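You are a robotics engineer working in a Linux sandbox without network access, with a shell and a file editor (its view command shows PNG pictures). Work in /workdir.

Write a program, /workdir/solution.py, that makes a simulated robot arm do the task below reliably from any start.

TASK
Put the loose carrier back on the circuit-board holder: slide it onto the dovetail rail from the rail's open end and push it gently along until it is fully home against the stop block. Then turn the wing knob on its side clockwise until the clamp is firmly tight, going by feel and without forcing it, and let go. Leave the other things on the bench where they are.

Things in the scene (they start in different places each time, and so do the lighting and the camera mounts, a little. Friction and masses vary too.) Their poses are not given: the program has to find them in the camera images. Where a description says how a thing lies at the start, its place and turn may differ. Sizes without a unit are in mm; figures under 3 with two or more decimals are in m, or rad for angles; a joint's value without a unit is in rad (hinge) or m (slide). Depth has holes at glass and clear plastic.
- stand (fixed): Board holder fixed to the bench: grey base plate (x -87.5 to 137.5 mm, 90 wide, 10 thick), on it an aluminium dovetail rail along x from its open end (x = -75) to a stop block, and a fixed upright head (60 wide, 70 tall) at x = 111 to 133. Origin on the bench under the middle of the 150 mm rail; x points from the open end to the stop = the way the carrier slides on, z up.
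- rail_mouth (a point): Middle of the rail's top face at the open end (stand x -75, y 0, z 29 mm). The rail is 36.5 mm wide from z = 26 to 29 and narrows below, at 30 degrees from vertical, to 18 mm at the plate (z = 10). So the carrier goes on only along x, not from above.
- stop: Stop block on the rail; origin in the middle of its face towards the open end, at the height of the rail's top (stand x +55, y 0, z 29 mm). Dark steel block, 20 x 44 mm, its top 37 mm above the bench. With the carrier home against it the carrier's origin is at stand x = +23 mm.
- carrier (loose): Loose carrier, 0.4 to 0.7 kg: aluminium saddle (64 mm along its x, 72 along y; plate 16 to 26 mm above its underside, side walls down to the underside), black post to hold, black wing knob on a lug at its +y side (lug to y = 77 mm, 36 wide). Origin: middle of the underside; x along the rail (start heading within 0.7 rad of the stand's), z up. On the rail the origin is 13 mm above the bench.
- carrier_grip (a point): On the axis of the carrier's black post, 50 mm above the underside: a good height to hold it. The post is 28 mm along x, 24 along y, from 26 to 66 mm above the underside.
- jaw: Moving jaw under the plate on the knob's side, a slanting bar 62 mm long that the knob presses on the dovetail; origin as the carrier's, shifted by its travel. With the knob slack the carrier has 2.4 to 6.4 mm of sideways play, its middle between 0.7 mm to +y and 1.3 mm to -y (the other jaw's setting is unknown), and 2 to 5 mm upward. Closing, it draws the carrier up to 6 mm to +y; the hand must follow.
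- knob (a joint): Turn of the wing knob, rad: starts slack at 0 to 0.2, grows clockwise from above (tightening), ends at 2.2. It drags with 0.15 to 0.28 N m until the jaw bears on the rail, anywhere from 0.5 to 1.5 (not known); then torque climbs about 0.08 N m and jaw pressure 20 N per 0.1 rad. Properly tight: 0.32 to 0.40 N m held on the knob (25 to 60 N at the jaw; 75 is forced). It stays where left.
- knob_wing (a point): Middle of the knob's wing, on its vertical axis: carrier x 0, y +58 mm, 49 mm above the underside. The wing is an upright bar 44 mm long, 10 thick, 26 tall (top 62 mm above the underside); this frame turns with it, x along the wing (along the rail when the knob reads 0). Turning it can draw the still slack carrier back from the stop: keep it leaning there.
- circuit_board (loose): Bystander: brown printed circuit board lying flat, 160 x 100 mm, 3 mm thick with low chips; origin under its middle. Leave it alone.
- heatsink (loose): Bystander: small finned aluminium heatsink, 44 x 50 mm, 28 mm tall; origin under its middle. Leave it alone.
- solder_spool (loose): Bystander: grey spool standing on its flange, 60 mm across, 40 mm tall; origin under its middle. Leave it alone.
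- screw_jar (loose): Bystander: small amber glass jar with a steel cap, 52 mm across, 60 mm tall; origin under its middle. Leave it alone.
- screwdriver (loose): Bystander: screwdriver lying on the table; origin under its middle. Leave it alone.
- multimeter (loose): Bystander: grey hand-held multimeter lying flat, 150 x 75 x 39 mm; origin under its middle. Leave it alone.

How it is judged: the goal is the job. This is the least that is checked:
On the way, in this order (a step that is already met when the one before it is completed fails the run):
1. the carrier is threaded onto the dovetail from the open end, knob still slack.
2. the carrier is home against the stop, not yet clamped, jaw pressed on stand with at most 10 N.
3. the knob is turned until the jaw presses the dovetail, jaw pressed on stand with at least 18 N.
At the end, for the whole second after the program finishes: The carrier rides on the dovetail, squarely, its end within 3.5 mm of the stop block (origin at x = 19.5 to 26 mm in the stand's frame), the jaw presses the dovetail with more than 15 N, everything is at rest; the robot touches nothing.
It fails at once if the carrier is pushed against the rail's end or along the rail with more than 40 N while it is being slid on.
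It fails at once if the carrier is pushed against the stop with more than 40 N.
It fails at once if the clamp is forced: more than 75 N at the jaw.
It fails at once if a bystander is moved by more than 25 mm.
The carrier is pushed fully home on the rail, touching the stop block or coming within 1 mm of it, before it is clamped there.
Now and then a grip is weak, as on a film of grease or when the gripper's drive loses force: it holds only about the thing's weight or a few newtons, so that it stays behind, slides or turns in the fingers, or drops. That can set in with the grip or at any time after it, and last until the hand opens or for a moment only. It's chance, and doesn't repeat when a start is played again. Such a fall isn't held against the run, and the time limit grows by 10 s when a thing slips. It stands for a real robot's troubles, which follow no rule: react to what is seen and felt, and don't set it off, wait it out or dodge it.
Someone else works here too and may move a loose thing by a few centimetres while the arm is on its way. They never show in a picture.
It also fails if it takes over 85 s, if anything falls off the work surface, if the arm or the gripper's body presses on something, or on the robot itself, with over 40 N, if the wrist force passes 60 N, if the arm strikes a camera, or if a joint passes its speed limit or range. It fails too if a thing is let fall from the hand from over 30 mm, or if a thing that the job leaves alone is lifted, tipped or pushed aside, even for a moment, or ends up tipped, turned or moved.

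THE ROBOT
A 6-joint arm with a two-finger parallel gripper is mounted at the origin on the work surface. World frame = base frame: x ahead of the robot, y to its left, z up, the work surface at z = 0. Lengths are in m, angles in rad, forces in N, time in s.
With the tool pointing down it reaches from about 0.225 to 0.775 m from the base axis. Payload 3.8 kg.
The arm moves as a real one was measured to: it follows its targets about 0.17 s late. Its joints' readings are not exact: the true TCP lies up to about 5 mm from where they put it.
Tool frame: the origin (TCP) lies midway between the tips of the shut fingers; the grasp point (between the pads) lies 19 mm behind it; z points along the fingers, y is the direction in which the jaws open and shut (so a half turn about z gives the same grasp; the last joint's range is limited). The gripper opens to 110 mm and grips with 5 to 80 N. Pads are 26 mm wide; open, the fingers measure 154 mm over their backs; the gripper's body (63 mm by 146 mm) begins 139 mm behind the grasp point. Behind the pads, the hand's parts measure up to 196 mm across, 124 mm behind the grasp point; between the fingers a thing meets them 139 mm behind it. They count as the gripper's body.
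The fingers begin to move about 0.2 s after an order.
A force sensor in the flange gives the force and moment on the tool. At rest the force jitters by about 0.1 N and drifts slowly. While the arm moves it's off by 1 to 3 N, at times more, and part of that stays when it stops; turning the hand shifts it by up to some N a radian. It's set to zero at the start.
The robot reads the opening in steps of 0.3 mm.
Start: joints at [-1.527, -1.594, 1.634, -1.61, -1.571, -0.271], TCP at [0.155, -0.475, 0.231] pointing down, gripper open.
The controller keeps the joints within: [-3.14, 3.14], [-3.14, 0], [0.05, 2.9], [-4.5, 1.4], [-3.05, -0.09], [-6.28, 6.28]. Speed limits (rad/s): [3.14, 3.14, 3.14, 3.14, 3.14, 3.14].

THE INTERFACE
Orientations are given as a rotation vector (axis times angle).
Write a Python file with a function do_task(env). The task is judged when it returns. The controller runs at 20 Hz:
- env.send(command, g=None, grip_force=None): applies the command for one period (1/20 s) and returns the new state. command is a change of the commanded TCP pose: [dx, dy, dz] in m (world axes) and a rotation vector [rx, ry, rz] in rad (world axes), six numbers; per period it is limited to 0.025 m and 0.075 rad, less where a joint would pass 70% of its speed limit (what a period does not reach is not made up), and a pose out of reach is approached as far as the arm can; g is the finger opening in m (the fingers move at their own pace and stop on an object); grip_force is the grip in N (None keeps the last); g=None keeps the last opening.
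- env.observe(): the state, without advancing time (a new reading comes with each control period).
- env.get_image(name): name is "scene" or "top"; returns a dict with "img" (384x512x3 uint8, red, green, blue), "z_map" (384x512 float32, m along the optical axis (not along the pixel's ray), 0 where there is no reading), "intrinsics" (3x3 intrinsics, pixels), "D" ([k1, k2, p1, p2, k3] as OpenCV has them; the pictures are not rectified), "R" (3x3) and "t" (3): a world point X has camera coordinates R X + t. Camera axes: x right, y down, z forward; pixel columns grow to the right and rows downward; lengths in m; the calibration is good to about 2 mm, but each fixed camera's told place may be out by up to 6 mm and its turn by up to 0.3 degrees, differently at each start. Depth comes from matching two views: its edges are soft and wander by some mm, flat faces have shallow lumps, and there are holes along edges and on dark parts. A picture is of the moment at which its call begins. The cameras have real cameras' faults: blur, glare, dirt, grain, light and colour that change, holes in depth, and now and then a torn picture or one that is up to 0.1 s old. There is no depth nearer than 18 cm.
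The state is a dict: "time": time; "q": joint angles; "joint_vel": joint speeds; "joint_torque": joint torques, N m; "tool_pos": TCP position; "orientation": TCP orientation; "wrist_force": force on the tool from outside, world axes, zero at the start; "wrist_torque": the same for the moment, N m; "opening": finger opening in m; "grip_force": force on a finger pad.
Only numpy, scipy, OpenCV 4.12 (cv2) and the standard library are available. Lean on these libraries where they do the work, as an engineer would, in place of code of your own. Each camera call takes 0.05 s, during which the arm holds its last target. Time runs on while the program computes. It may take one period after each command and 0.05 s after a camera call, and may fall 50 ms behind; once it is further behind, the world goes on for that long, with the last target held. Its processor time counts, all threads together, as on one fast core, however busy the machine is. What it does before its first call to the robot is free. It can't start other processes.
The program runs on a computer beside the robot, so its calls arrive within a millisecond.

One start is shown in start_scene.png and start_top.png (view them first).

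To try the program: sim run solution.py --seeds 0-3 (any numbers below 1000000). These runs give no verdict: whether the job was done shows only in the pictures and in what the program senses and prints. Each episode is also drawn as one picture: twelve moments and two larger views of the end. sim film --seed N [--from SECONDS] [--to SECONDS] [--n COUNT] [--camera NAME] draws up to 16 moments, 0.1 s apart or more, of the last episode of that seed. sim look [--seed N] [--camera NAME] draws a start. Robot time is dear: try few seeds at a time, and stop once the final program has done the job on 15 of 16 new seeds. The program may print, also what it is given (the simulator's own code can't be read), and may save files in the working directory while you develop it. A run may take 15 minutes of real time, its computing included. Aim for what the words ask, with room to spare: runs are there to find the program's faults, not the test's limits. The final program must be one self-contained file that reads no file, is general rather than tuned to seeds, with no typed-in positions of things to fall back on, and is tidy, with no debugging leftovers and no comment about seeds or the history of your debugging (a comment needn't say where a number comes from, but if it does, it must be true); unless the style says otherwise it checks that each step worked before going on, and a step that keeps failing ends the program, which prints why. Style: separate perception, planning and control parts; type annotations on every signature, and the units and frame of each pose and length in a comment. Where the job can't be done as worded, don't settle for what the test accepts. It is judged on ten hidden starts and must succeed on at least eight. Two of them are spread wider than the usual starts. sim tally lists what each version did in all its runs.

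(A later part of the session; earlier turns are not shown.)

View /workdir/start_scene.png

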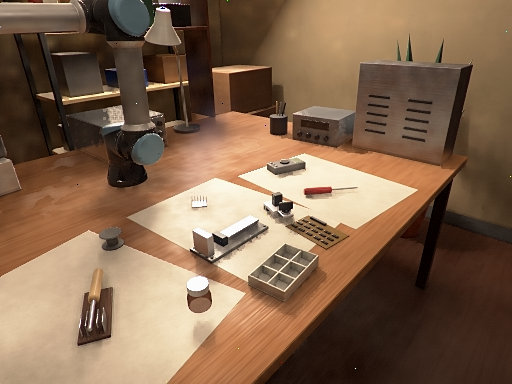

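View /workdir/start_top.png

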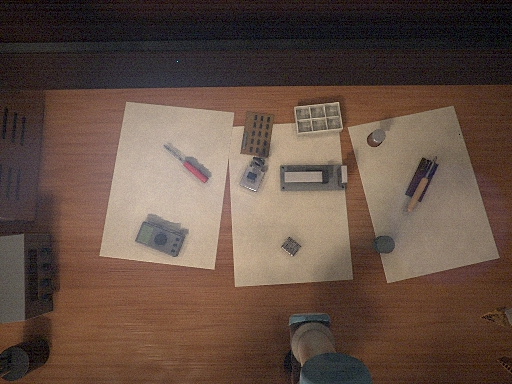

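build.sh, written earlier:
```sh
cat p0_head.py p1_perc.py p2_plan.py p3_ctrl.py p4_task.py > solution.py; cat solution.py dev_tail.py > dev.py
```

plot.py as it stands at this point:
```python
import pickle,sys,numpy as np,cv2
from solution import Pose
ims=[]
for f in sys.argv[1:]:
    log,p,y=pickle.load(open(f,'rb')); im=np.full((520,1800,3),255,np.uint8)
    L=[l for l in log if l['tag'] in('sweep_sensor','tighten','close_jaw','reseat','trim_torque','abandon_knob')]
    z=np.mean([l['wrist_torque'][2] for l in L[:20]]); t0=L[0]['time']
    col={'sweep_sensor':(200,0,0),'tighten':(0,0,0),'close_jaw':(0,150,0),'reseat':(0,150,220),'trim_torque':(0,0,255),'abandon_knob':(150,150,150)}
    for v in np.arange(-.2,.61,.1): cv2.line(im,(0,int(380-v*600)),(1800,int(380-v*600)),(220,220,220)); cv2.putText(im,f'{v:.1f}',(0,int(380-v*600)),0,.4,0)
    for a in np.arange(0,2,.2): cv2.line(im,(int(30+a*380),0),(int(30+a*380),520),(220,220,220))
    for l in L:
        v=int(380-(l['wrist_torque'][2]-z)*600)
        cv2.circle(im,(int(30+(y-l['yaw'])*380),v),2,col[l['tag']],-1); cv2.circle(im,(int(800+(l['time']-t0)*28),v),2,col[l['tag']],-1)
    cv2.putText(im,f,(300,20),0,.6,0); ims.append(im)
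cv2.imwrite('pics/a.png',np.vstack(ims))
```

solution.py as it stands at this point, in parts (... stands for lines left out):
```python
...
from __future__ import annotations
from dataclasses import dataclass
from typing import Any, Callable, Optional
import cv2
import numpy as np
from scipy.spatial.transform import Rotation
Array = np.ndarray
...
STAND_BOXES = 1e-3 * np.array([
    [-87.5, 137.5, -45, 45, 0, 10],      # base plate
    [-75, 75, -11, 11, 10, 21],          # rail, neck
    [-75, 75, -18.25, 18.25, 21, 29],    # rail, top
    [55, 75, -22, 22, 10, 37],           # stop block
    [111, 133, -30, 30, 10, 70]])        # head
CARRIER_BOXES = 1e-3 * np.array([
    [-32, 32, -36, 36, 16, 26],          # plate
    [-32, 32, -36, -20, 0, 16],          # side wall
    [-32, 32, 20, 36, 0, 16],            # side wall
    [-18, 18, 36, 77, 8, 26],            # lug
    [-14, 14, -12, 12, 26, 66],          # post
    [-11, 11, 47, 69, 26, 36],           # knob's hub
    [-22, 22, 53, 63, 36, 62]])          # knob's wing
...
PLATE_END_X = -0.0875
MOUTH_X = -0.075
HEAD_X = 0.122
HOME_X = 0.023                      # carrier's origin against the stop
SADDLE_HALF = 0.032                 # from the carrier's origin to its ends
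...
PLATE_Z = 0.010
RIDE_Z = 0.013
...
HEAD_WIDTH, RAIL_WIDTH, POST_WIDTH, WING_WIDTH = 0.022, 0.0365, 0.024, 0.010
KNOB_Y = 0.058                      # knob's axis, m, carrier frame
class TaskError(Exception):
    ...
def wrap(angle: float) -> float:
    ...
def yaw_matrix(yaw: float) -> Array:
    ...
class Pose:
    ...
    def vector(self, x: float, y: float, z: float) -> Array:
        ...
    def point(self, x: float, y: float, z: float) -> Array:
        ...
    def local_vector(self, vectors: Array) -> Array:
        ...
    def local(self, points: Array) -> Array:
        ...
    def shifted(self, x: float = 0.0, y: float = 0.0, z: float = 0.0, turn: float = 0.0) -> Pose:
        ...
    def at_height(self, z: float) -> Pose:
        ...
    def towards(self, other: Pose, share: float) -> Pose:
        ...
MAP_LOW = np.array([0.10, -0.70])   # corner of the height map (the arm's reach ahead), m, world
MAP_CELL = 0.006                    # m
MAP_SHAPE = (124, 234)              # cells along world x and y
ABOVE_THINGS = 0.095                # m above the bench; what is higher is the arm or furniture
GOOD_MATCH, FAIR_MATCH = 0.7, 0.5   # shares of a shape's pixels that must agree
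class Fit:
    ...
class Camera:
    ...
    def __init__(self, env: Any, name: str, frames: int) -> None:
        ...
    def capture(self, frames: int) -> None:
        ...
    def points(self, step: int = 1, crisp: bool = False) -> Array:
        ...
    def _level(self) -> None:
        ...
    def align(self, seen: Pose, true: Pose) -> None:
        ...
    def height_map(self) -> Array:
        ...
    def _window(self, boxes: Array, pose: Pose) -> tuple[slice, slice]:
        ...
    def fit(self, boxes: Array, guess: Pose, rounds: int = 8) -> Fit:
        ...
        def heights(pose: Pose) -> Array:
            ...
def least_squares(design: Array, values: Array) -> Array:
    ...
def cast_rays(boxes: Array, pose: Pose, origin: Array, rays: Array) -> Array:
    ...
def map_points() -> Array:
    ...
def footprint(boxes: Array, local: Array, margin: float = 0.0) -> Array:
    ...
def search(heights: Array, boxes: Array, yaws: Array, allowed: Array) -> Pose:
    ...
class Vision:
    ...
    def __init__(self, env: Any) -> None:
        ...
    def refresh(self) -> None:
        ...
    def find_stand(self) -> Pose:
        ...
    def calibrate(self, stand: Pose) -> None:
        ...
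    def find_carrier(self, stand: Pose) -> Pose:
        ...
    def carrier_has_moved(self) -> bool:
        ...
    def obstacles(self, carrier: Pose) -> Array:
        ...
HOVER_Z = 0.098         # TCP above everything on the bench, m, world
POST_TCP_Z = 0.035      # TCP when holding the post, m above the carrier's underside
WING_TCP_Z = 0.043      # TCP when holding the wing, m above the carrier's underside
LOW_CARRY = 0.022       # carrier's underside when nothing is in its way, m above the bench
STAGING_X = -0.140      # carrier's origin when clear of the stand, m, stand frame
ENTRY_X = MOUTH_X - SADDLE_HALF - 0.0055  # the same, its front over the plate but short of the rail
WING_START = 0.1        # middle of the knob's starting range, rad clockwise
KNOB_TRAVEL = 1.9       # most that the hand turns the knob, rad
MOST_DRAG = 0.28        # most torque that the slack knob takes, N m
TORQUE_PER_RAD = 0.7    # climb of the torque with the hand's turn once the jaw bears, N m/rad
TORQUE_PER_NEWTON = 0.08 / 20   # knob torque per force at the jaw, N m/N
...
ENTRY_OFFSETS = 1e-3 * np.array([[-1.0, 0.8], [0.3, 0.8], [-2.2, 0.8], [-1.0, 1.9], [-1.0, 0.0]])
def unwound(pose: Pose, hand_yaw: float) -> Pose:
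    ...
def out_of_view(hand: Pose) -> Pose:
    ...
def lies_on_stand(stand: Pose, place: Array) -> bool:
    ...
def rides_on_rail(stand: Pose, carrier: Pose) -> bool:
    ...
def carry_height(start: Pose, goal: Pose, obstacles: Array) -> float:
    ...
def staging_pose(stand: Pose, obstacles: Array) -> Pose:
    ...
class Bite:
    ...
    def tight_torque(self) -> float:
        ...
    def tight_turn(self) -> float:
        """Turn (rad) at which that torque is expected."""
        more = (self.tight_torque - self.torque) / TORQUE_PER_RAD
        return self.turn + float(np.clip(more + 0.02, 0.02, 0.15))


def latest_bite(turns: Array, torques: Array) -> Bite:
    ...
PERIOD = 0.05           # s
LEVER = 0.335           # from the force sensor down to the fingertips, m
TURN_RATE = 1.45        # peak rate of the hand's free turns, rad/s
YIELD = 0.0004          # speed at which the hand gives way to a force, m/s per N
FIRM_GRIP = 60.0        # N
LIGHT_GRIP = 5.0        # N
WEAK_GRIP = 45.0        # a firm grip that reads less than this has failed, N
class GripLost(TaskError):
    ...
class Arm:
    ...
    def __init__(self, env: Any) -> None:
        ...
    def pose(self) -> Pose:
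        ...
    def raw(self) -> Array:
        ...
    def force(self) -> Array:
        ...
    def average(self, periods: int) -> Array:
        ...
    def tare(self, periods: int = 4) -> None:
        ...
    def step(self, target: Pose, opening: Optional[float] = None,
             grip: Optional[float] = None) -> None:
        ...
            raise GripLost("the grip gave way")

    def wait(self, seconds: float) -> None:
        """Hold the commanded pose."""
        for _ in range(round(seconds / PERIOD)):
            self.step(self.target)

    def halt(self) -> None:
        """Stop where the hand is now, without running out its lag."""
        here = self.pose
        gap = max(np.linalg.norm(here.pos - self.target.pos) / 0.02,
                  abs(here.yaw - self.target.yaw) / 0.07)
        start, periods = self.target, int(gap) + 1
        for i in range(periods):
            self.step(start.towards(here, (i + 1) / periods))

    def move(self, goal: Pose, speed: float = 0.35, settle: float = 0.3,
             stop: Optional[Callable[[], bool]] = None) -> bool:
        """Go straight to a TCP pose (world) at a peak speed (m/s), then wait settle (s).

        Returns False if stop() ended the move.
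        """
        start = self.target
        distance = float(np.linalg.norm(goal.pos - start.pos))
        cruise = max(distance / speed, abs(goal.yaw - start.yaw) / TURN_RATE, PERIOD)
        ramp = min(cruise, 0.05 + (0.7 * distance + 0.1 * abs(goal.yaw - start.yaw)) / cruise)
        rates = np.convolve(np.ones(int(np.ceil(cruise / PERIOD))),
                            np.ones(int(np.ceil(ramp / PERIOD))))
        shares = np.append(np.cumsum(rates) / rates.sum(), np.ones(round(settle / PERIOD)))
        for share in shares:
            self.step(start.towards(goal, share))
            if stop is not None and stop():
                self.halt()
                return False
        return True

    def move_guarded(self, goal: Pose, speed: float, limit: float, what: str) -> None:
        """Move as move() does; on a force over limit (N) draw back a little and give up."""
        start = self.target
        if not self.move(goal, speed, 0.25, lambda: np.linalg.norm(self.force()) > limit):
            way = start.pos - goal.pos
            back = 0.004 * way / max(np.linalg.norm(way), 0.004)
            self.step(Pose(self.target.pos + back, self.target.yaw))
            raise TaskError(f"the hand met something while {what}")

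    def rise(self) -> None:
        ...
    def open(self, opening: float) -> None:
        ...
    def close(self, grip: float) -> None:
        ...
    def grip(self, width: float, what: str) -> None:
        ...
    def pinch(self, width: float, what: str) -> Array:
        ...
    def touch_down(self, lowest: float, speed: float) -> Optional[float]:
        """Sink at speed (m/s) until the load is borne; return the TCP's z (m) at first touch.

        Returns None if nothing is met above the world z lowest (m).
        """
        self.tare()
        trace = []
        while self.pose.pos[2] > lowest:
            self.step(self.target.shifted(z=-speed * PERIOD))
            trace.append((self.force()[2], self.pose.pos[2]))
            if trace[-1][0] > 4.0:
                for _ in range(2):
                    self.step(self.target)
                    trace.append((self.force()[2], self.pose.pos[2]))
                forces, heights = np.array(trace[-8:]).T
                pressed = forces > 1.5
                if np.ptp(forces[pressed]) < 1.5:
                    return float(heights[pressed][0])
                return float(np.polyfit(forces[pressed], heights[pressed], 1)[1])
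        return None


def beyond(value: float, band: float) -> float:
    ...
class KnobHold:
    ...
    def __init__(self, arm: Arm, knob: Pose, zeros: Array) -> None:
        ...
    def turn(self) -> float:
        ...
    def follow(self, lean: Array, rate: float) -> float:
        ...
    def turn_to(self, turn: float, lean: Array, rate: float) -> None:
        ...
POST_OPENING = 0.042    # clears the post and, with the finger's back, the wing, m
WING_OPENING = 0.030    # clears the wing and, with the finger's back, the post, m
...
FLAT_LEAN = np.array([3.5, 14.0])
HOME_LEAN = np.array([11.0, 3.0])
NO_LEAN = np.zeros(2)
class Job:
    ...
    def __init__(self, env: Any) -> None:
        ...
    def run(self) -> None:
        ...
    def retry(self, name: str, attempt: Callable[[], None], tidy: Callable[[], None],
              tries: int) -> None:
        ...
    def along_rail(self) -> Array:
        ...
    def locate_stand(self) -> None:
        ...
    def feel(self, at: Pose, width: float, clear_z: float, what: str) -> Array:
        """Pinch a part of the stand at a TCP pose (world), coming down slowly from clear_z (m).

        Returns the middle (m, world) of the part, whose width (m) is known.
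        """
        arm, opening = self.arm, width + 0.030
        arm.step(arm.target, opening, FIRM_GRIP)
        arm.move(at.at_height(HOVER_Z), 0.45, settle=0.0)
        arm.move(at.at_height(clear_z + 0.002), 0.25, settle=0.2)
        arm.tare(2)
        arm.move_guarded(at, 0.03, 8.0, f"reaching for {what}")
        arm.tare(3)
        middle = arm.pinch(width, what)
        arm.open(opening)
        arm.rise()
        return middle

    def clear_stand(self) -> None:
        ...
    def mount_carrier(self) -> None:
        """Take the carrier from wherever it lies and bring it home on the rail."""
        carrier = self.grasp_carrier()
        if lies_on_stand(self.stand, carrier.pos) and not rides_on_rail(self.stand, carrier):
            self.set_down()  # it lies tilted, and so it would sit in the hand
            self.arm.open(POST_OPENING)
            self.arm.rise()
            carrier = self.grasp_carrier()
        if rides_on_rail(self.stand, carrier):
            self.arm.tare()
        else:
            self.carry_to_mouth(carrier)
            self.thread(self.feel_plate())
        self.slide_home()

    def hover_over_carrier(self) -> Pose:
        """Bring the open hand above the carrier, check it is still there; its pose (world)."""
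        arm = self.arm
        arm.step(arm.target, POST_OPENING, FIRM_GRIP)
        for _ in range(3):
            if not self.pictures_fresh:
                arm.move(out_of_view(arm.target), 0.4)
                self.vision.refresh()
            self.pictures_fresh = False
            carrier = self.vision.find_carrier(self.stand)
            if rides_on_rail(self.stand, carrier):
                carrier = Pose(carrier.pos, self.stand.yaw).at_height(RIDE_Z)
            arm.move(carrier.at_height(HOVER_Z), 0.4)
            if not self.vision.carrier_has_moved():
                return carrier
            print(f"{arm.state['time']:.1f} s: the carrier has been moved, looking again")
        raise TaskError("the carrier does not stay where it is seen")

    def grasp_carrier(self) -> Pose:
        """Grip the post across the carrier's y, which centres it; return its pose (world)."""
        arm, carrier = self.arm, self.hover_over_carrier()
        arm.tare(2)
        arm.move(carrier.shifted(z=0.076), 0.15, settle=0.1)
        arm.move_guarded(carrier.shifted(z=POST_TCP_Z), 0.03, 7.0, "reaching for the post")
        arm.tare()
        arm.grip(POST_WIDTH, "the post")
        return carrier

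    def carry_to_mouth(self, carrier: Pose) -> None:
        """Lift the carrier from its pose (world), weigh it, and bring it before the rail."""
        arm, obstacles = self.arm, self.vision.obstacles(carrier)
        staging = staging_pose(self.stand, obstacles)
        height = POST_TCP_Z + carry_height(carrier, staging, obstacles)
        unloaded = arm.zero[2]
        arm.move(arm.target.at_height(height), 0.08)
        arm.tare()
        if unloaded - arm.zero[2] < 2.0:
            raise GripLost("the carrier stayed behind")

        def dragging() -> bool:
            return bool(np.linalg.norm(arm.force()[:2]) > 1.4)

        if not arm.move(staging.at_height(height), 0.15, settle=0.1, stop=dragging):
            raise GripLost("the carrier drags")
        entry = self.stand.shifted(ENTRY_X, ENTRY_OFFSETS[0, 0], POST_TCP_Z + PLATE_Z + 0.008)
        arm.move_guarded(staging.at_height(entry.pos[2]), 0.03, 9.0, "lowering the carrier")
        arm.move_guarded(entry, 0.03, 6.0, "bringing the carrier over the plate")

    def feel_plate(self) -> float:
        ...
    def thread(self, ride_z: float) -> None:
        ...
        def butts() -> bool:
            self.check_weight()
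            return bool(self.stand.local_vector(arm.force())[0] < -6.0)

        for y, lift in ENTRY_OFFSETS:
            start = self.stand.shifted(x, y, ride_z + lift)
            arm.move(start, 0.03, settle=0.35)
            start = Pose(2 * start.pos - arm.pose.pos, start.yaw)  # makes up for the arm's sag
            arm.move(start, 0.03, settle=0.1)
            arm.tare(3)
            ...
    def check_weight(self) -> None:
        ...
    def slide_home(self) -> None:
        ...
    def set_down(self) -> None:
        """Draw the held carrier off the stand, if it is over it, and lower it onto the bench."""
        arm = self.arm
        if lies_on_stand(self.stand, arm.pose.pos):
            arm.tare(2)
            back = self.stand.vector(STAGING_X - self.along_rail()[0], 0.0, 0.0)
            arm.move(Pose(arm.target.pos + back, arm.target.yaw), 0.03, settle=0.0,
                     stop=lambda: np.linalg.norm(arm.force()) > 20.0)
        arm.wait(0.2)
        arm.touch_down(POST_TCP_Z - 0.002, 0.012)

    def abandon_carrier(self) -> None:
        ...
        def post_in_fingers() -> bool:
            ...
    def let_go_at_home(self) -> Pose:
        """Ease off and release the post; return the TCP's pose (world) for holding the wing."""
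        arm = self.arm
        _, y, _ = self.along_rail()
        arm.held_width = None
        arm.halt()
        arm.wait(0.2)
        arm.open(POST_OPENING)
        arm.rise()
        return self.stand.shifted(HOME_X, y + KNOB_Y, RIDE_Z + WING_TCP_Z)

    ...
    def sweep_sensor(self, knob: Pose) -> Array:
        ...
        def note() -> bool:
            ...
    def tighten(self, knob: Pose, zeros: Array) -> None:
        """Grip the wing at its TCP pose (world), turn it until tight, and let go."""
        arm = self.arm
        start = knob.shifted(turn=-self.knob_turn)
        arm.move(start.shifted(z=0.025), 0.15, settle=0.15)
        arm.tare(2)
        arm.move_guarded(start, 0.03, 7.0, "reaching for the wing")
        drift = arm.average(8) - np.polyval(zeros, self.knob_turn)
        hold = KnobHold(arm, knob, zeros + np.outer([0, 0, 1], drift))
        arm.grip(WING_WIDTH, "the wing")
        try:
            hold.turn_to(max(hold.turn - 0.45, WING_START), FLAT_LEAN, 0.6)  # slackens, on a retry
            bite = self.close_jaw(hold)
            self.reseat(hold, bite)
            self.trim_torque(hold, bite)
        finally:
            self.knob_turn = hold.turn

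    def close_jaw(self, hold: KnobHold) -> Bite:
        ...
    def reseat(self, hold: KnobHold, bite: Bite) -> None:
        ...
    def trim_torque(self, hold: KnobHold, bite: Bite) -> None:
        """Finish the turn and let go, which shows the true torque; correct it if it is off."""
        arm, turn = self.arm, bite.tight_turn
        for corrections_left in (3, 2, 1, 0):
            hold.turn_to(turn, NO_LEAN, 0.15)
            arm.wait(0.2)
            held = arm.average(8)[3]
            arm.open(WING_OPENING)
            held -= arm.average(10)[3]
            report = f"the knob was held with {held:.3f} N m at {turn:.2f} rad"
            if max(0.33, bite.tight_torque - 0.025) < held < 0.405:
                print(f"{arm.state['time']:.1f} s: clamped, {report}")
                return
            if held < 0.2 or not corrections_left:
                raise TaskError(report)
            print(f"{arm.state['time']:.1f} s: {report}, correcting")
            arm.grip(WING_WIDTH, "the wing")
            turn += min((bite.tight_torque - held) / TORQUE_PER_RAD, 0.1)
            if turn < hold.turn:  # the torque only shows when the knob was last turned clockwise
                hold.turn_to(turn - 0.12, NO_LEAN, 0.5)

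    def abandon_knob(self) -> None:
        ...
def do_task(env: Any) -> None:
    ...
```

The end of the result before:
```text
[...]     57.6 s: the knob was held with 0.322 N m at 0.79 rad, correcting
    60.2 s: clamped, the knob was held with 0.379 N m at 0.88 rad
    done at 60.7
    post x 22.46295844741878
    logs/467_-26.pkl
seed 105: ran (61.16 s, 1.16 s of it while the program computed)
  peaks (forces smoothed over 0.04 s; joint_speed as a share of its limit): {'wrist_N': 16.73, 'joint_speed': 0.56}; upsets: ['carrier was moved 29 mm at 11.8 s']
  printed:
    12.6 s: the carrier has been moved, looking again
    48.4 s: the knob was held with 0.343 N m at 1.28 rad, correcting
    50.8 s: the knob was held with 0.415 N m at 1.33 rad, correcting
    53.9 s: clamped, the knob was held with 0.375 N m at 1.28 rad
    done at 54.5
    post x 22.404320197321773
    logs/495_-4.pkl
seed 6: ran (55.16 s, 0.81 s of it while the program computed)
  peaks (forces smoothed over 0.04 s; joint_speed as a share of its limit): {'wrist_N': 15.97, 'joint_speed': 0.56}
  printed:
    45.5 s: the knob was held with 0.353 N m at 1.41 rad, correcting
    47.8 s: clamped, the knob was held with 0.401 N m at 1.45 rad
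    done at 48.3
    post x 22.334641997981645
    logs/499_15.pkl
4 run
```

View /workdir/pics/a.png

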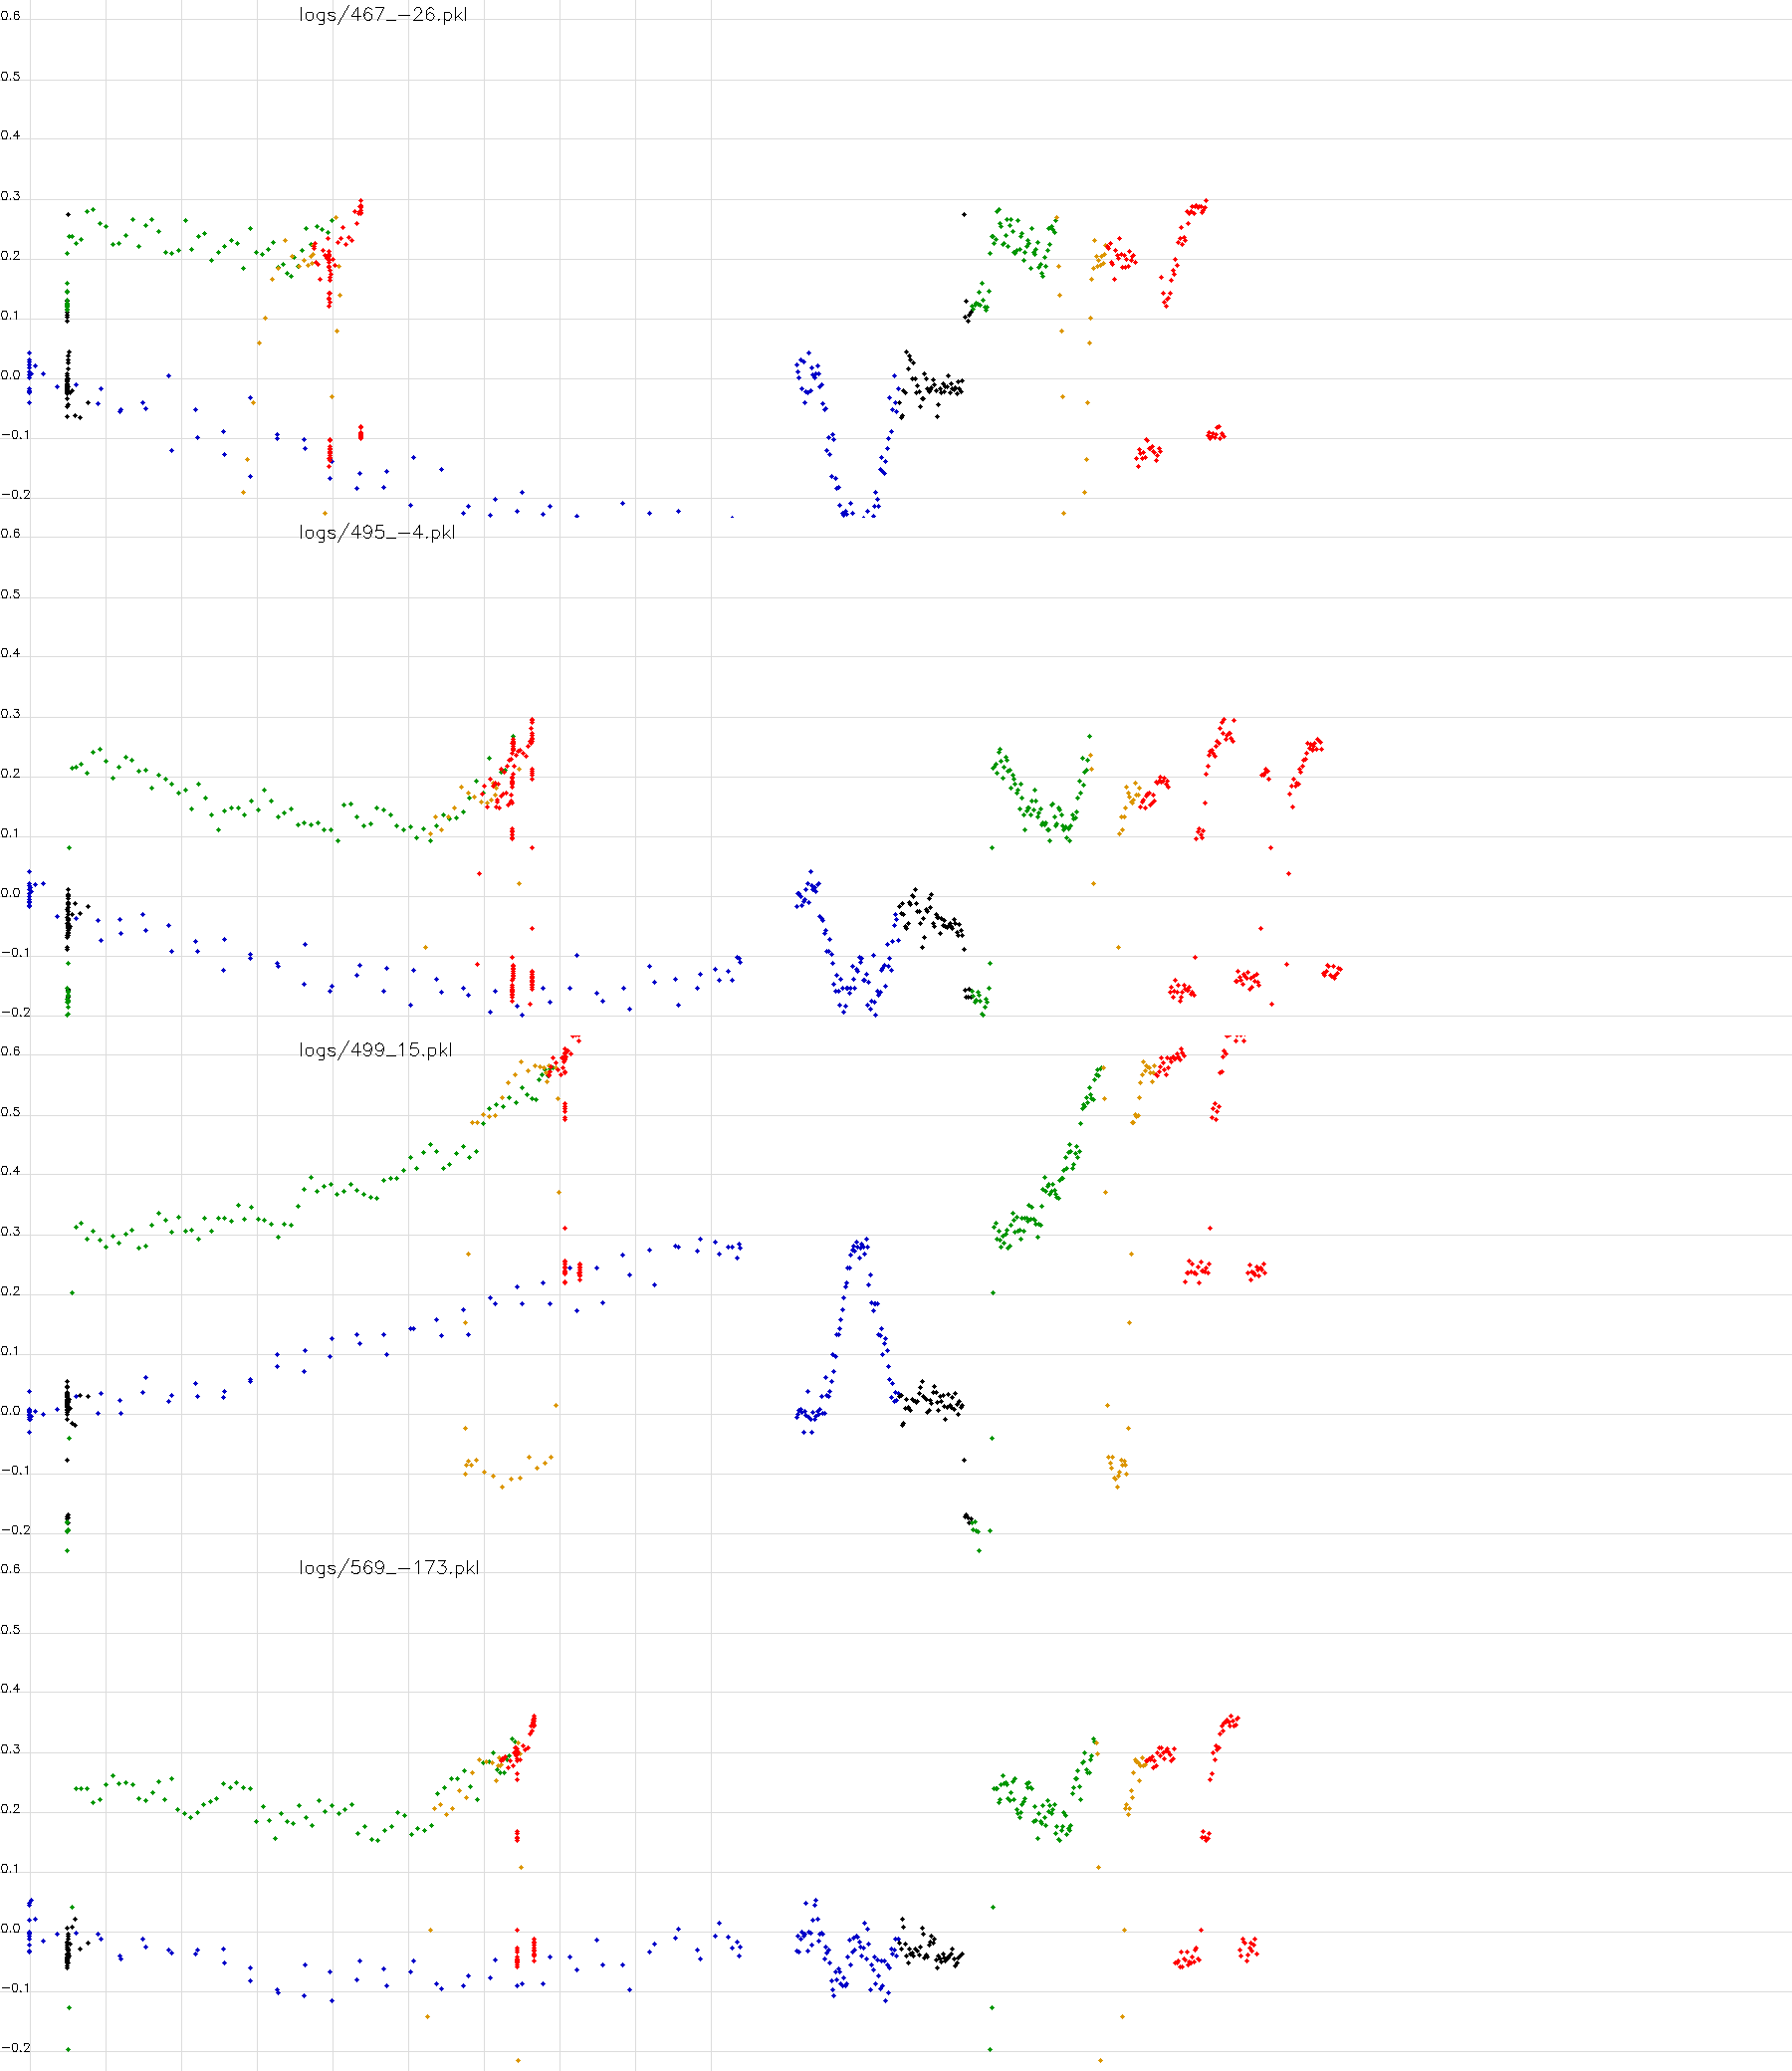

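```bash
cd /workdir; python3 - <<'E'
def sub(s,a,b):
    assert s.count(a)==1,a
    return s.replace(a,b)
s=open('p2_plan.py').read()
s=sub(s,'''        """Turn (rad) at which that torque is expected."""''','''        """Turn (rad) at which that torque is expected at rest, where it reads a little lower."""''')
s=sub(s,"np.clip(more + 0.02, 0.02, 0.15)","np.clip(more + 0.045, 0.03, 0.15)")
open('p2_plan.py','w').write(s)
s=open('p4_task.py').read()
s=sub(s,"min((bite.tight_torque - held) / TORQUE_PER_RAD, 0.1)","min(0.7 * (bite.tight_torque - held) / TORQUE_PER_RAD, 0.1)")
s=sub(s,"bite.tight_torque - 0.025) < held < 0.405","bite.tight_torque - 0.028) < held < 0.40")
open('p4_task.py','w').write(s)
E
sh build.sh; awk 'length>100{print FILENAME": "FNR}' solution.py; sim run solution.py --seeds 200-207 | grep -v drawn
```

```text
seed 200: ran (59.54 s, 1.34 s of it while the program computed)
  peaks (forces smoothed over 0.04 s; joint_speed as a share of its limit): {'wrist_N': 15.98, 'joint_speed': 0.54}
  printed:
    16.0 s, mounting the carrier: the grip on the post is weak
    54.6 s: the knob was held with 0.418 N m at 1.33 rad, correcting
    57.7 s: clamped, the knob was held with 0.378 N m at 1.29 rad
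seed 201: ran (44.96 s, 0.71 s of it while the program computed)
  peaks (forces smoothed over 0.04 s; joint_speed as a share of its limit): {'wrist_N': 16.42, 'joint_speed': 0.54}
  printed:
    43.1 s: clamped, the knob was held with 0.372 N m at 0.69 rad
seed 202: ran (46.98 s, 0.82 s of it while the program computed)
  peaks (forces smoothed over 0.04 s; joint_speed as a share of its limit): {'wrist_N': 15.2, 'joint_speed': 0.53}
  printed:
    45.1 s: clamped, the knob was held with 0.379 N m at 0.73 rad
seed 203: ran (50.7 s, 1.0 s of it while the program computed)
  peaks (forces smoothed over 0.04 s; joint_speed as a share of its limit): {'wrist_N': 16.51, 'joint_speed': 0.53}; upsets: ['carrier was moved 23 mm at 12.5 s']
  printed:
    13.2 s: the carrier has been moved, looking again
    48.9 s: clamped, the knob was held with 0.396 N m at 0.78 rad
seed 204: ran (49.4 s, 0.75 s of it while the program computed)
  peaks (forces smoothed over 0.04 s; joint_speed as a share of its limit): {'wrist_N': 16.68, 'joint_speed': 0.57}
  printed:
    43.1 s: the knob was held with 0.348 N m at 0.79 rad, correcting
    45.4 s: the knob was held with 0.350 N m at 0.82 rad, correcting
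    47.5 s: clamped, the knob was held with 0.375 N m at 0.85 rad
seed 205: ran (49.65 s, 1.05 s of it while the program computed)
  peaks (forces smoothed over 0.04 s; joint_speed as a share of its limit): {'wrist_N': 15.58, 'joint_speed': 0.53}; upsets: ['carrier was moved 21 mm at 12.0 s']
  printed:
    12.8 s: the carrier has been moved, looking again
    47.8 s: clamped, the knob was held with 0.397 N m at 0.69 rad
seed 206: ran (50.74 s, 0.94 s of it while the program computed)
  peaks (forces smoothed over 0.04 s; joint_speed as a share of its limit): {'wrist_N': 16.28, 'joint_speed': 0.54}; upsets: ['carrier was moved 22 mm at 11.9 s']
  printed:
    12.6 s: the carrier has been moved, looking again
    48.9 s: clamped, the knob was held with 0.354 N m at 0.77 rad
seed 207: ran (58.58 s, 1.48 s of it while the program computed)
  peaks (forces smoothed over 0.04 s; joint_speed as a share of its limit): {'wrist_N': 16.26, 'joint_speed': 0.55}; upsets: ['carrier was moved 16 mm at 11.7 s']
  printed:
    12.8 s: the carrier has been moved, looking again
    19.8 s, mounting the carrier: the grip on the post is weak
    56.7 s: clamped, the knob was held with 0.357 N m at 0.67 rad
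8 run
```

```bash
cd /workdir; sim run solution.py --seeds 208-215 | grep -v drawn; sim tally | tail -3
python3 - <<'E'
import cv2,glob,numpy as np,os
T=[]
for s in range(200,216):
    f=max(glob.glob(f'pics/film_*_{s}.png'),key=os.path.getmtime); im=cv2.imread(f)[675:,600:][190:350,190:430]
    im=cv2.resize(im,None,fx=2,fy=2,interpolation=cv2.INTER_CUBIC); cv2.putText(im,str(s),(5,20),0,.7,(0,255,255),2); T.append(im)
cv2.imwrite('pics/a.png',np.vstack([np.hstack(T[i*4:i*4+4]) for i in range(4)]))
E
```

View /workdir/pics/a.png

```text
seed 208: ran (55.96 s, 1.36 s of it while the program computed)
  peaks (forces smoothed over 0.04 s; joint_speed as a share of its limit): {'wrist_N': 16.08, 'joint_speed': 0.53}
  printed:
    16.0 s, mounting the carrier: the grip on the post is weak
    54.1 s: clamped, the knob was held with 0.397 N m at 1.48 rad
seed 209: ran (52.11 s, 1.01 s of it while the program computed)
  peaks (forces smoothed over 0.04 s; joint_speed as a share of its limit): {'wrist_N': 15.66, 'joint_speed': 0.54}
  printed:
    47.1 s: the knob was held with 0.439 N m at 1.30 rad, correcting
    50.3 s: clamped, the knob was held with 0.399 N m at 1.24 rad
seed 210: ran (63.68 s, 1.43 s of it while the program computed)
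  peaks (forces smoothed over 0.04 s; joint_speed as a share of its limit): {'wrist_N': 51.72, 'joint_speed': 0.54}; upsets: ['carrier was moved 23 mm at 12.0 s']
  printed:
    12.8 s: the carrier has been moved, looking again
    19.9 s, mounting the carrier: the grip gave way
    57.2 s: the knob was held with 0.336 N m at 0.93 rad, correcting
    59.5 s: the knob was held with 0.336 N m at 0.98 rad, correcting
    61.8 s: clamped, the knob was held with 0.379 N m at 1.02 rad
seed 211: ran (52.64 s, 1.09 s of it while the program computed)
  peaks (forces smoothed over 0.04 s; joint_speed as a share of its limit): {'wrist_N': 15.3, 'joint_speed': 0.54}; upsets: ['carrier was moved 22 mm at 12.3 s']
  printed:
    13.1 s: the carrier has been moved, looking again
    50.8 s: clamped, the knob was held with 0.383 N m at 1.02 rad
seed 212: ran (47.65 s, 0.7 s of it while the program computed)
  peaks (forces smoothed over 0.04 s; joint_speed as a share of its limit): {'wrist_N': 15.86, 'joint_speed': 0.54}
  printed:
    43.5 s: the knob was held with 0.334 N m at 0.83 rad, correcting
    45.8 s: clamped, the knob was held with 0.386 N m at 0.88 rad
seed 213: ran (51.07 s, 0.57 s of it while the program computed)
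  peaks (forces smoothed over 0.04 s; joint_speed as a share of its limit): {'wrist_N': 15.77, 'joint_speed': 0.56}
  printed:
    46.1 s: the knob was held with 0.418 N m at 1.55 rad, correcting
    49.2 s: clamped, the knob was held with 0.393 N m at 1.51 rad
seed 214: ran (50.43 s, 1.12 s of it while the program computed)
  peaks (forces smoothed over 0.04 s; joint_speed as a share of its limit): {'wrist_N': 16.38, 'joint_speed': 0.54}; upsets: ['carrier was moved 24 mm at 12.2 s']
  printed:
    13.1 s: the carrier has been moved, looking again
    48.6 s: clamped, the knob was held with 0.383 N m at 0.94 rad
seed 215: ran (50.23 s, 0.93 s of it while the program computed)
  peaks (forces smoothed over 0.04 s; joint_speed as a share of its limit): {'wrist_N': 16.38, 'joint_speed': 0.53}; upsets: ['carrier was moved 25 mm at 7.3 s']
  printed:
    12.4 s: the carrier has been moved, looking again
    48.4 s: clamped, the knob was held with 0.374 N m at 1.24 rad
8 run
version 17, dev.py: 3 runs, on seeds 101,105,107; peak wrist force 16 N, highest fall 0 mm, largest shift of a thing to be left alone 0 mm
version 18, dev.py: 4 runs, on seeds 6,101,105,107; peak wrist force 20 N, highest fall 0 mm, largest shift of a thing to be left alone 0 mm
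version 19, solution.py as it stands: 16 runs, on seeds 200-215; peak wrist force 52 N, highest fall 0 mm, largest shift of a thing to be left alone 0 mm
```

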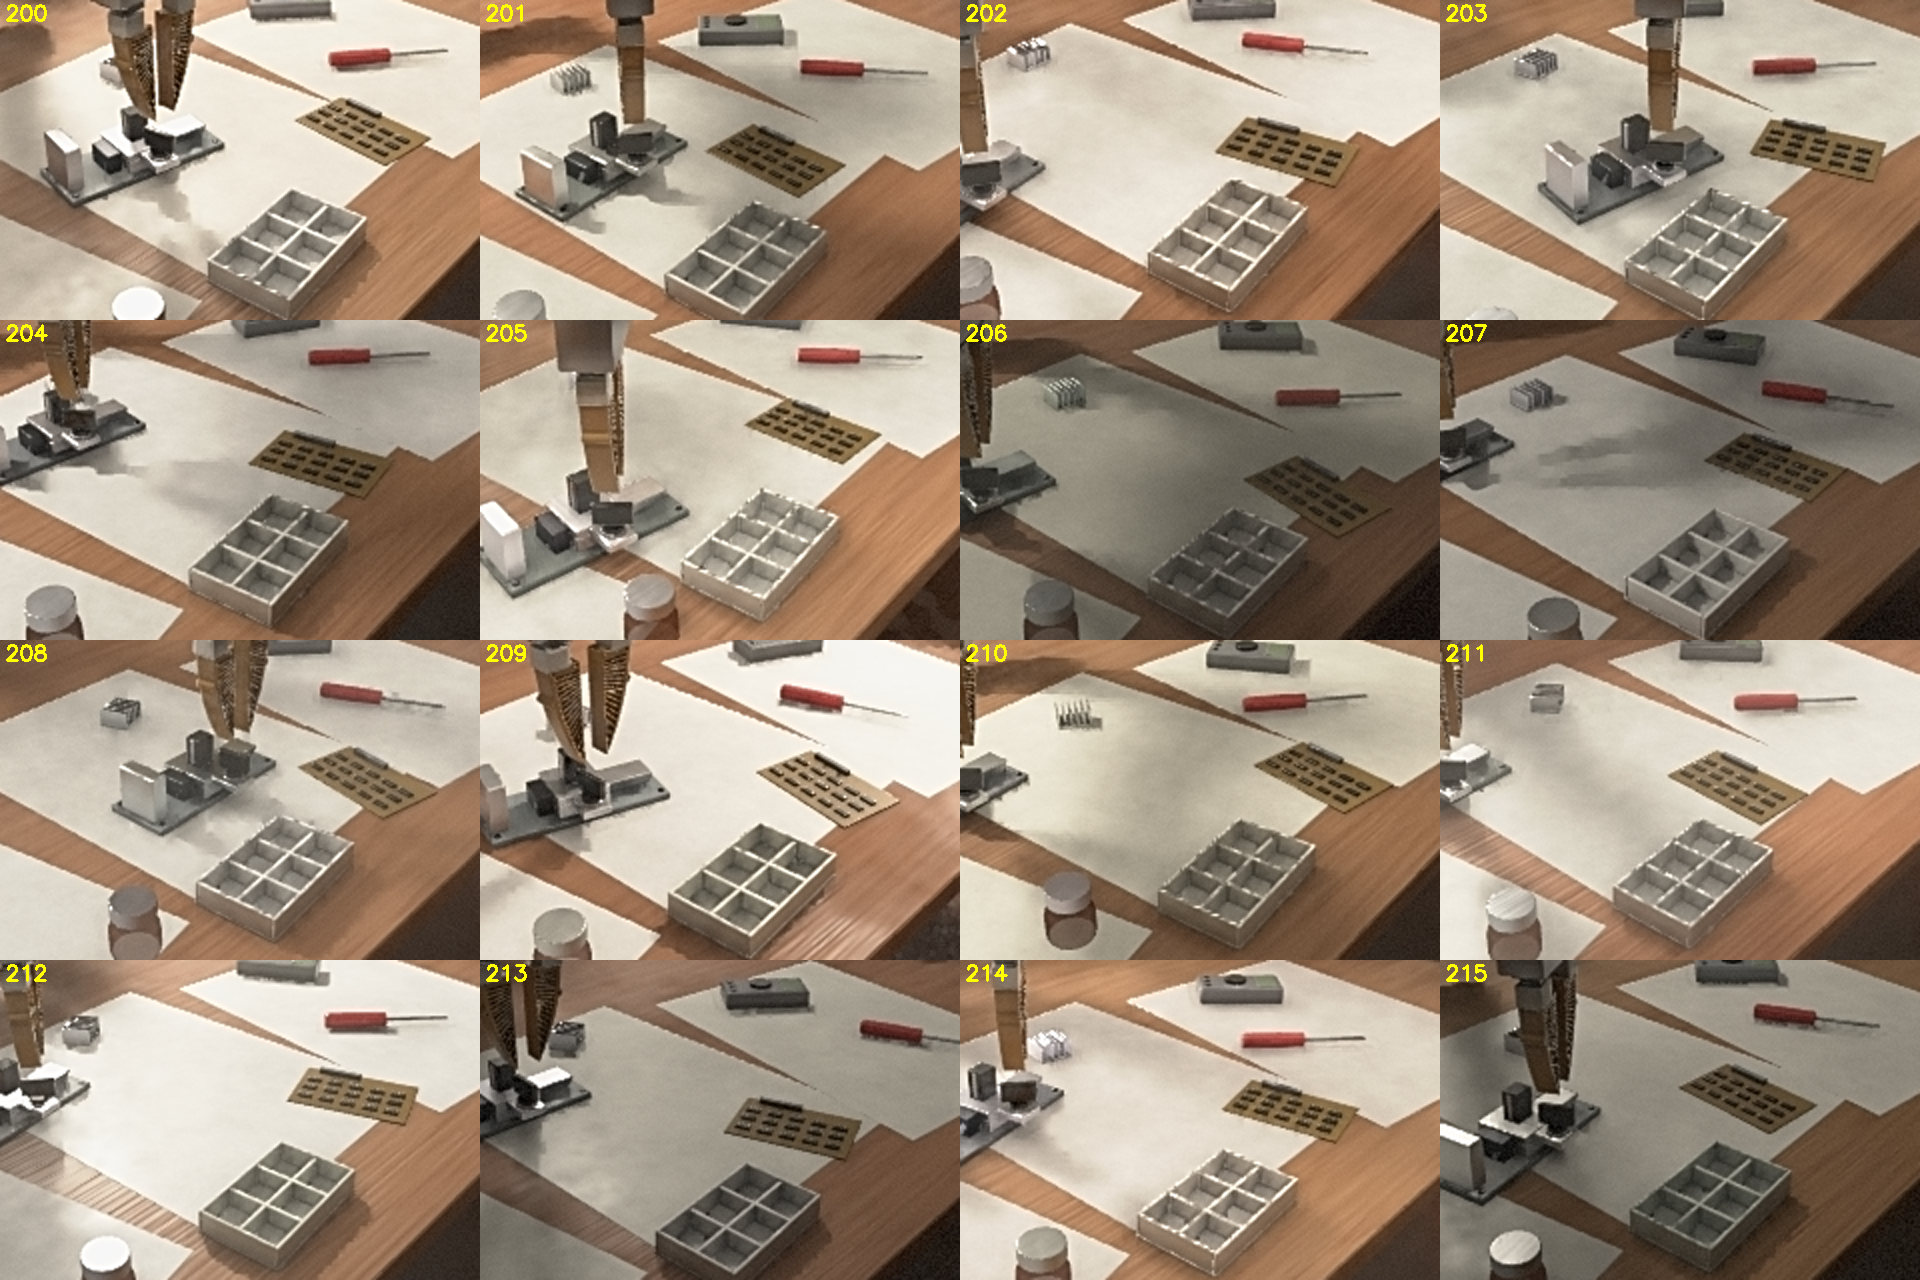

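```bash
cd /workdir; cat > blip_tail.py <<'E'


import sys
class _Stop(Exception): pass
class _Log:
    def __init__(s, env): s.env=env; s.n=0; s.job=None
    def observe(s): return s.env.observe()
    def get_image(s,n): return s.env.get_image(n)
    def send(s,c,g=None,f=None):
        fr=sys._getframe(1); names=[]
        while fr:
            if isinstance(fr.f_locals.get('self'),Job): names.append(fr.f_code.co_name)
            fr=fr.f_back
        if s.n or names[0]=='carry_to_mouth': s.n+=1
        if s.n==1: g=.0245
        if s.n==5: g=0.
        st=s.env.send(c,g,f)
        if s.n and s.n%2==0: print(names[0],round((s.job.arm.target.pos[2]+c[2])*1e3,1),round(st['tool_pos'][2]*1e3,1),round(st['wrist_force'][2],1),round(st['opening']*1e3,1))
        if s.n and (names[0]=='hover_over_carrier' or s.n>70): raise _Stop
        return st
def do_task(env):
    cv2.setNumThreads(1); e=_Log(env); e.job=j=Job(e)
    try: j.run()
    except _Stop: pass
E
cat solution.py blip_tail.py > f_blip.py; sim run f_blip.py --seeds 210
python3 - <<'E'
def sub(s,a,b):
    assert s.count(a)==1,a
    return s.replace(a,b)
s=open('p3_ctrl.py').read()
s=sub(s,'''        """Stop where the hand is now, without running out its lag."""
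        here = self.pose
''','''        """Stop where the hand is now, without running out its lag; a rise is never taken back."""
        here = self.pose.at_height(max(self.pose.pos[2], self.target.pos[2]))
''')
s=sub(s,'''            if trace[-1][0] > 4.0:
                for _ in range(2):
                    self.step(self.target)
''','''            if trace[-1][0] > 4.0:
                stop = self.target.at_height(max(self.pose.pos[2], self.target.pos[2]))
                for _ in range(2):
                    self.step(stop)
''')
open('p3_ctrl.py','w').write(s)
s=open('p2_plan.py').read()
s=sub(s,"np.clip(more + 0.045, 0.03, 0.15)","np.clip(more + 0.025, 0.02, 0.15)")
open('p2_plan.py','w').write(s)
s=open('p4_task.py').read()
s=sub(s,"        arm.wait(0.2)\n        arm.touch_down(POST_TCP_Z - 0.002, 0.012)","        arm.wait(0.2)\n        arm.touch_down(POST_TCP_Z - 0.002, 0.009)")
open('p4_task.py','w').write(s)
E
sh build.sh; cat solution.py blip_tail.py > f_blip.py; sim run f_blip.py --seeds 210
```

```text
seed 210: stopped at 20.57 s: the force at the wrist passed 60 N (20.57 s, 0.93 s of it while the program computed)
  peaks (forces smoothed over 0.04 s; joint_speed as a share of its limit): {'wrist_N': 60.04, 'joint_speed': 0.54}; upsets: ['carrier was moved 23 mm at 11.8 s']
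  printed:
    12.6 s: the carrier has been moved, looking again
    carry_to_mouth 39.0 35.1 -4.0 21.6
    carry_to_mouth 46.9 37.1 -6.3 21.6
    19.8 s, mounting the carrier: the grip gave way
    abandon_carrier 39.6 42.8 0.2 24.2
    set_down 39.6 43.3 1.0 24.5
    set_down 39.6 42.4 37.3 21.6
    set_down 39.6 42.3 43.2 21.6
    set_down 39.6 42.3 44.9 21.6
    set_down 38.4 42.2 49.2 21.6
    set_down 38.4 42.1 57.2 21.6
seed 210 drawn, picture: /workdir/pics/film_70_210.png
1 run
seed 210: ran (31.12 s, 1.12 s of it while the program computed)
  peaks (forces smoothed over 0.04 s; joint_speed as a share of its limit): {'wrist_N': 11.1, 'joint_speed': 0.54}; upsets: ['carrier was moved 23 mm at 11.7 s']
  printed:
    12.4 s: the carrier has been moved, looking again
    19.5 s, mounting the carrier: the grip on the post is weak
    carry_to_mouth 39.0 35.1 -4.5 21.0
    carry_to_mouth 47.0 37.2 -5.8 21.0
    28.2 s, mounting the carrier: the grip gave way
    abandon_carrier 51.0 42.9 -1.3 24.2
    set_down 51.0 48.1 0.4 24.5
    set_down 51.0 49.7 -5.5 19.3
    set_down 51.0 50.3 -5.8 19.3
    set_down 51.0 50.5 -5.7 19.3
    set_down 50.1 50.5 -5.2 19.3
    set_down 49.2 50.0 -5.3 19.3
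    set_down 48.3 49.2 -4.7 19.3
    set_down 48.9 48.6 0.7 19.3
    abandon_carrier 48.9 48.6 -0.6 19.3
    abandon_carrier 48.9 48.7 -2.9 19.3
    abandon_carrier 48.9 48.7 -0.0 28.5
    abandon_carrier 48.9 48.9 0.2 40.3
    abandon_carrier 58.1 49.4 -0.3 41.8
    abandon_carrier 79.6 54.8 -1.0 42.0
    abandon_carrier 94.9 69.1 1.0 42.0
    hover_over_carrier 98.0 84.7 0.6 42.0
seed 210 drawn, picture: /workdir/pics/film_71_210.png
1 run
```

```bash
cd /workdir; python3 - <<'E'
def sub(s,a,b):
    assert s.count(a)==1,a
    return s.replace(a,b)
s=open('p3_ctrl.py').read()
s=sub(s,'''    def halt(self) -> None:
        """Stop where the hand is now, without running out its lag; a rise is never taken back."""
        here = self.pose.at_height(max(self.pose.pos[2], self.target.pos[2]))
''','''    def halt(self, offset: Array = np.zeros(3)) -> None:
        """Stop at an offset (m, world) from where the hand is now, without running out its lag.

        A commanded rise is never taken back: that could press a regripped thing into the bench.
        """
        here = Pose(self.pose.pos + offset, self.pose.yaw)
        here = here.at_height(max(here.pos[2], self.target.pos[2]))
''')
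s=sub(s,"stop: Optional[Callable[[], bool]] = None) -> bool:","stop: Optional[Callable[[], bool]] = None, recoil: float = 0.0) -> bool:")
s=sub(s,"Returns False if stop() ended the move.","Returns False if stop() ended the move; the hand then draws back by recoil (m).")
s=sub(s,"                self.halt()\n                return False","                self.halt((start.pos - goal.pos) * recoil / max(distance, 0.001))\n                return False")
i=s.index("        start = self.target\n        if not self.move(goal, speed, 0.25"); j=s.index('            raise TaskError(f"the hand met')
s=s[:i]+"        if not self.move(goal, speed, 0.25, lambda: np.linalg.norm(self.force()) > limit, 0.004):\n"+s[j:]
open('p3_ctrl.py','w').write(s)
s=open('p4_task.py').read()
s=sub(s,'arm.move_guarded(at, 0.03, 8.0','arm.move_guarded(at, 0.022, 6.0')
s=sub(s,'POST_TCP_Z), 0.03, 7.0','POST_TCP_Z), 0.022, 6.0')
s=sub(s,'start, 0.03, 7.0','start, 0.022, 6.0')
s=sub(s,'''        arm.move_guarded(staging.at_height(entry.pos[2]), 0.03, 9.0,''','''        arm.tare(3)
        arm.move_guarded(staging.at_height(entry.pos[2]), 0.015, 6.0,''')
open('p4_task.py','w').write(s)
E
sh build.sh; awk 'length>100{print FILENAME": "FNR}' solution.py; sim run solution.py --seeds 300-307 | grep -v drawn
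```

```text
seed 300: ran (56.74 s, 0.94 s of it while the program computed)
  peaks (forces smoothed over 0.04 s; joint_speed as a share of its limit): {'wrist_N': 15.91, 'joint_speed': 0.54}; upsets: ['carrier was moved 15 mm at 12.5 s']
  printed:
    13.3 s: the carrier has been moved, looking again
    50.4 s: the knob was held with 0.342 N m at 0.98 rad, correcting
    52.6 s: the knob was held with 0.343 N m at 1.02 rad, correcting
    54.9 s: clamped, the knob was held with 0.384 N m at 1.06 rad
seed 301: ran (53.57 s, 1.27 s of it while the program computed)
  peaks (forces smoothed over 0.04 s; joint_speed as a share of its limit): {'wrist_N': 16.1, 'joint_speed': 0.53}; upsets: ['carrier was moved 23 mm at 7.9 s']
  printed:
    13.6 s: the carrier has been moved, looking again
    49.5 s: the knob was held with 0.346 N m at 0.98 rad, correcting
    51.7 s: clamped, the knob was held with 0.355 N m at 1.01 rad
seed 302: ran (50.13 s, 1.07 s of it while the program computed)
  peaks (forces smoothed over 0.04 s; joint_speed as a share of its limit): {'wrist_N': 17.68, 'joint_speed': 0.57}; upsets: ['carrier was moved 35 mm at 7.3 s']
  printed:
    13.0 s: the carrier has been moved, looking again
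    48.3 s: clamped, the knob was held with 0.356 N m at 0.62 rad
seed 303: ran (52.57 s, 1.07 s of it while the program computed)
  peaks (forces smoothed over 0.04 s; joint_speed as a share of its limit): {'wrist_N': 15.74, 'joint_speed': 0.54}
  printed:
    47.6 s: the knob was held with 0.402 N m at 1.32 rad, correcting
    50.7 s: clamped, the knob was held with 0.398 N m at 1.29 rad
seed 304: ran (50.12 s, 0.72 s of it while the program computed)
  peaks (forces smoothed over 0.04 s; joint_speed as a share of its limit): {'wrist_N': 16.34, 'joint_speed': 0.54}
  printed:
    48.3 s: clamped, the knob was held with 0.397 N m at 1.53 rad
seed 305: ran (51.54 s, 1.04 s of it while the program computed)
  peaks (forces smoothed over 0.04 s; joint_speed as a share of its limit): {'wrist_N': 16.82, 'joint_speed': 0.54}; upsets: ['carrier was moved 32 mm at 7.7 s']
  printed:
    13.5 s: the carrier has been moved, looking again
    49.7 s: clamped, the knob was held with 0.372 N m at 0.87 rad
seed 306: ran (38.63 s, 3.23 s of it while the program computed)
  peaks (forces smoothed over 0.04 s; joint_speed as a share of its limit): {'wrist_N': 11.29, 'joint_speed': 0.6}; upsets: ['carrier was moved 31 mm at 8.0 s']
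  printed:
    14.0 s: the carrier has been moved, looking again
    26.3 s, mounting the carrier: the hand met something while lowering the carrier
    30.4 s, mounting the carrier: no upright carrier is seen (match 0.36)
    32.7 s, mounting the carrier: no upright carrier is seen (match 0.36)
    34.5 s, mounting the carrier: no upright carrier is seen (match 0.16)
    35.9 s, mounting the carrier: no upright carrier is seen (match 0.29)
    Giving up: mounting the carrier failed 5 times
seed 307: ran (55.93 s, 1.02 s of it while the program computed)
  peaks (forces smoothed over 0.04 s; joint_speed as a share of its limit): {'wrist_N': 15.95, 'joint_speed': 0.53}
  printed:
    47.9 s: the knob was held with 0.406 N m at 1.57 rad, correcting
    51.0 s: the knob was held with 0.405 N m at 1.54 rad, correcting
    54.1 s: clamped, the knob was held with 0.388 N m at 1.52 rad
8 run
```

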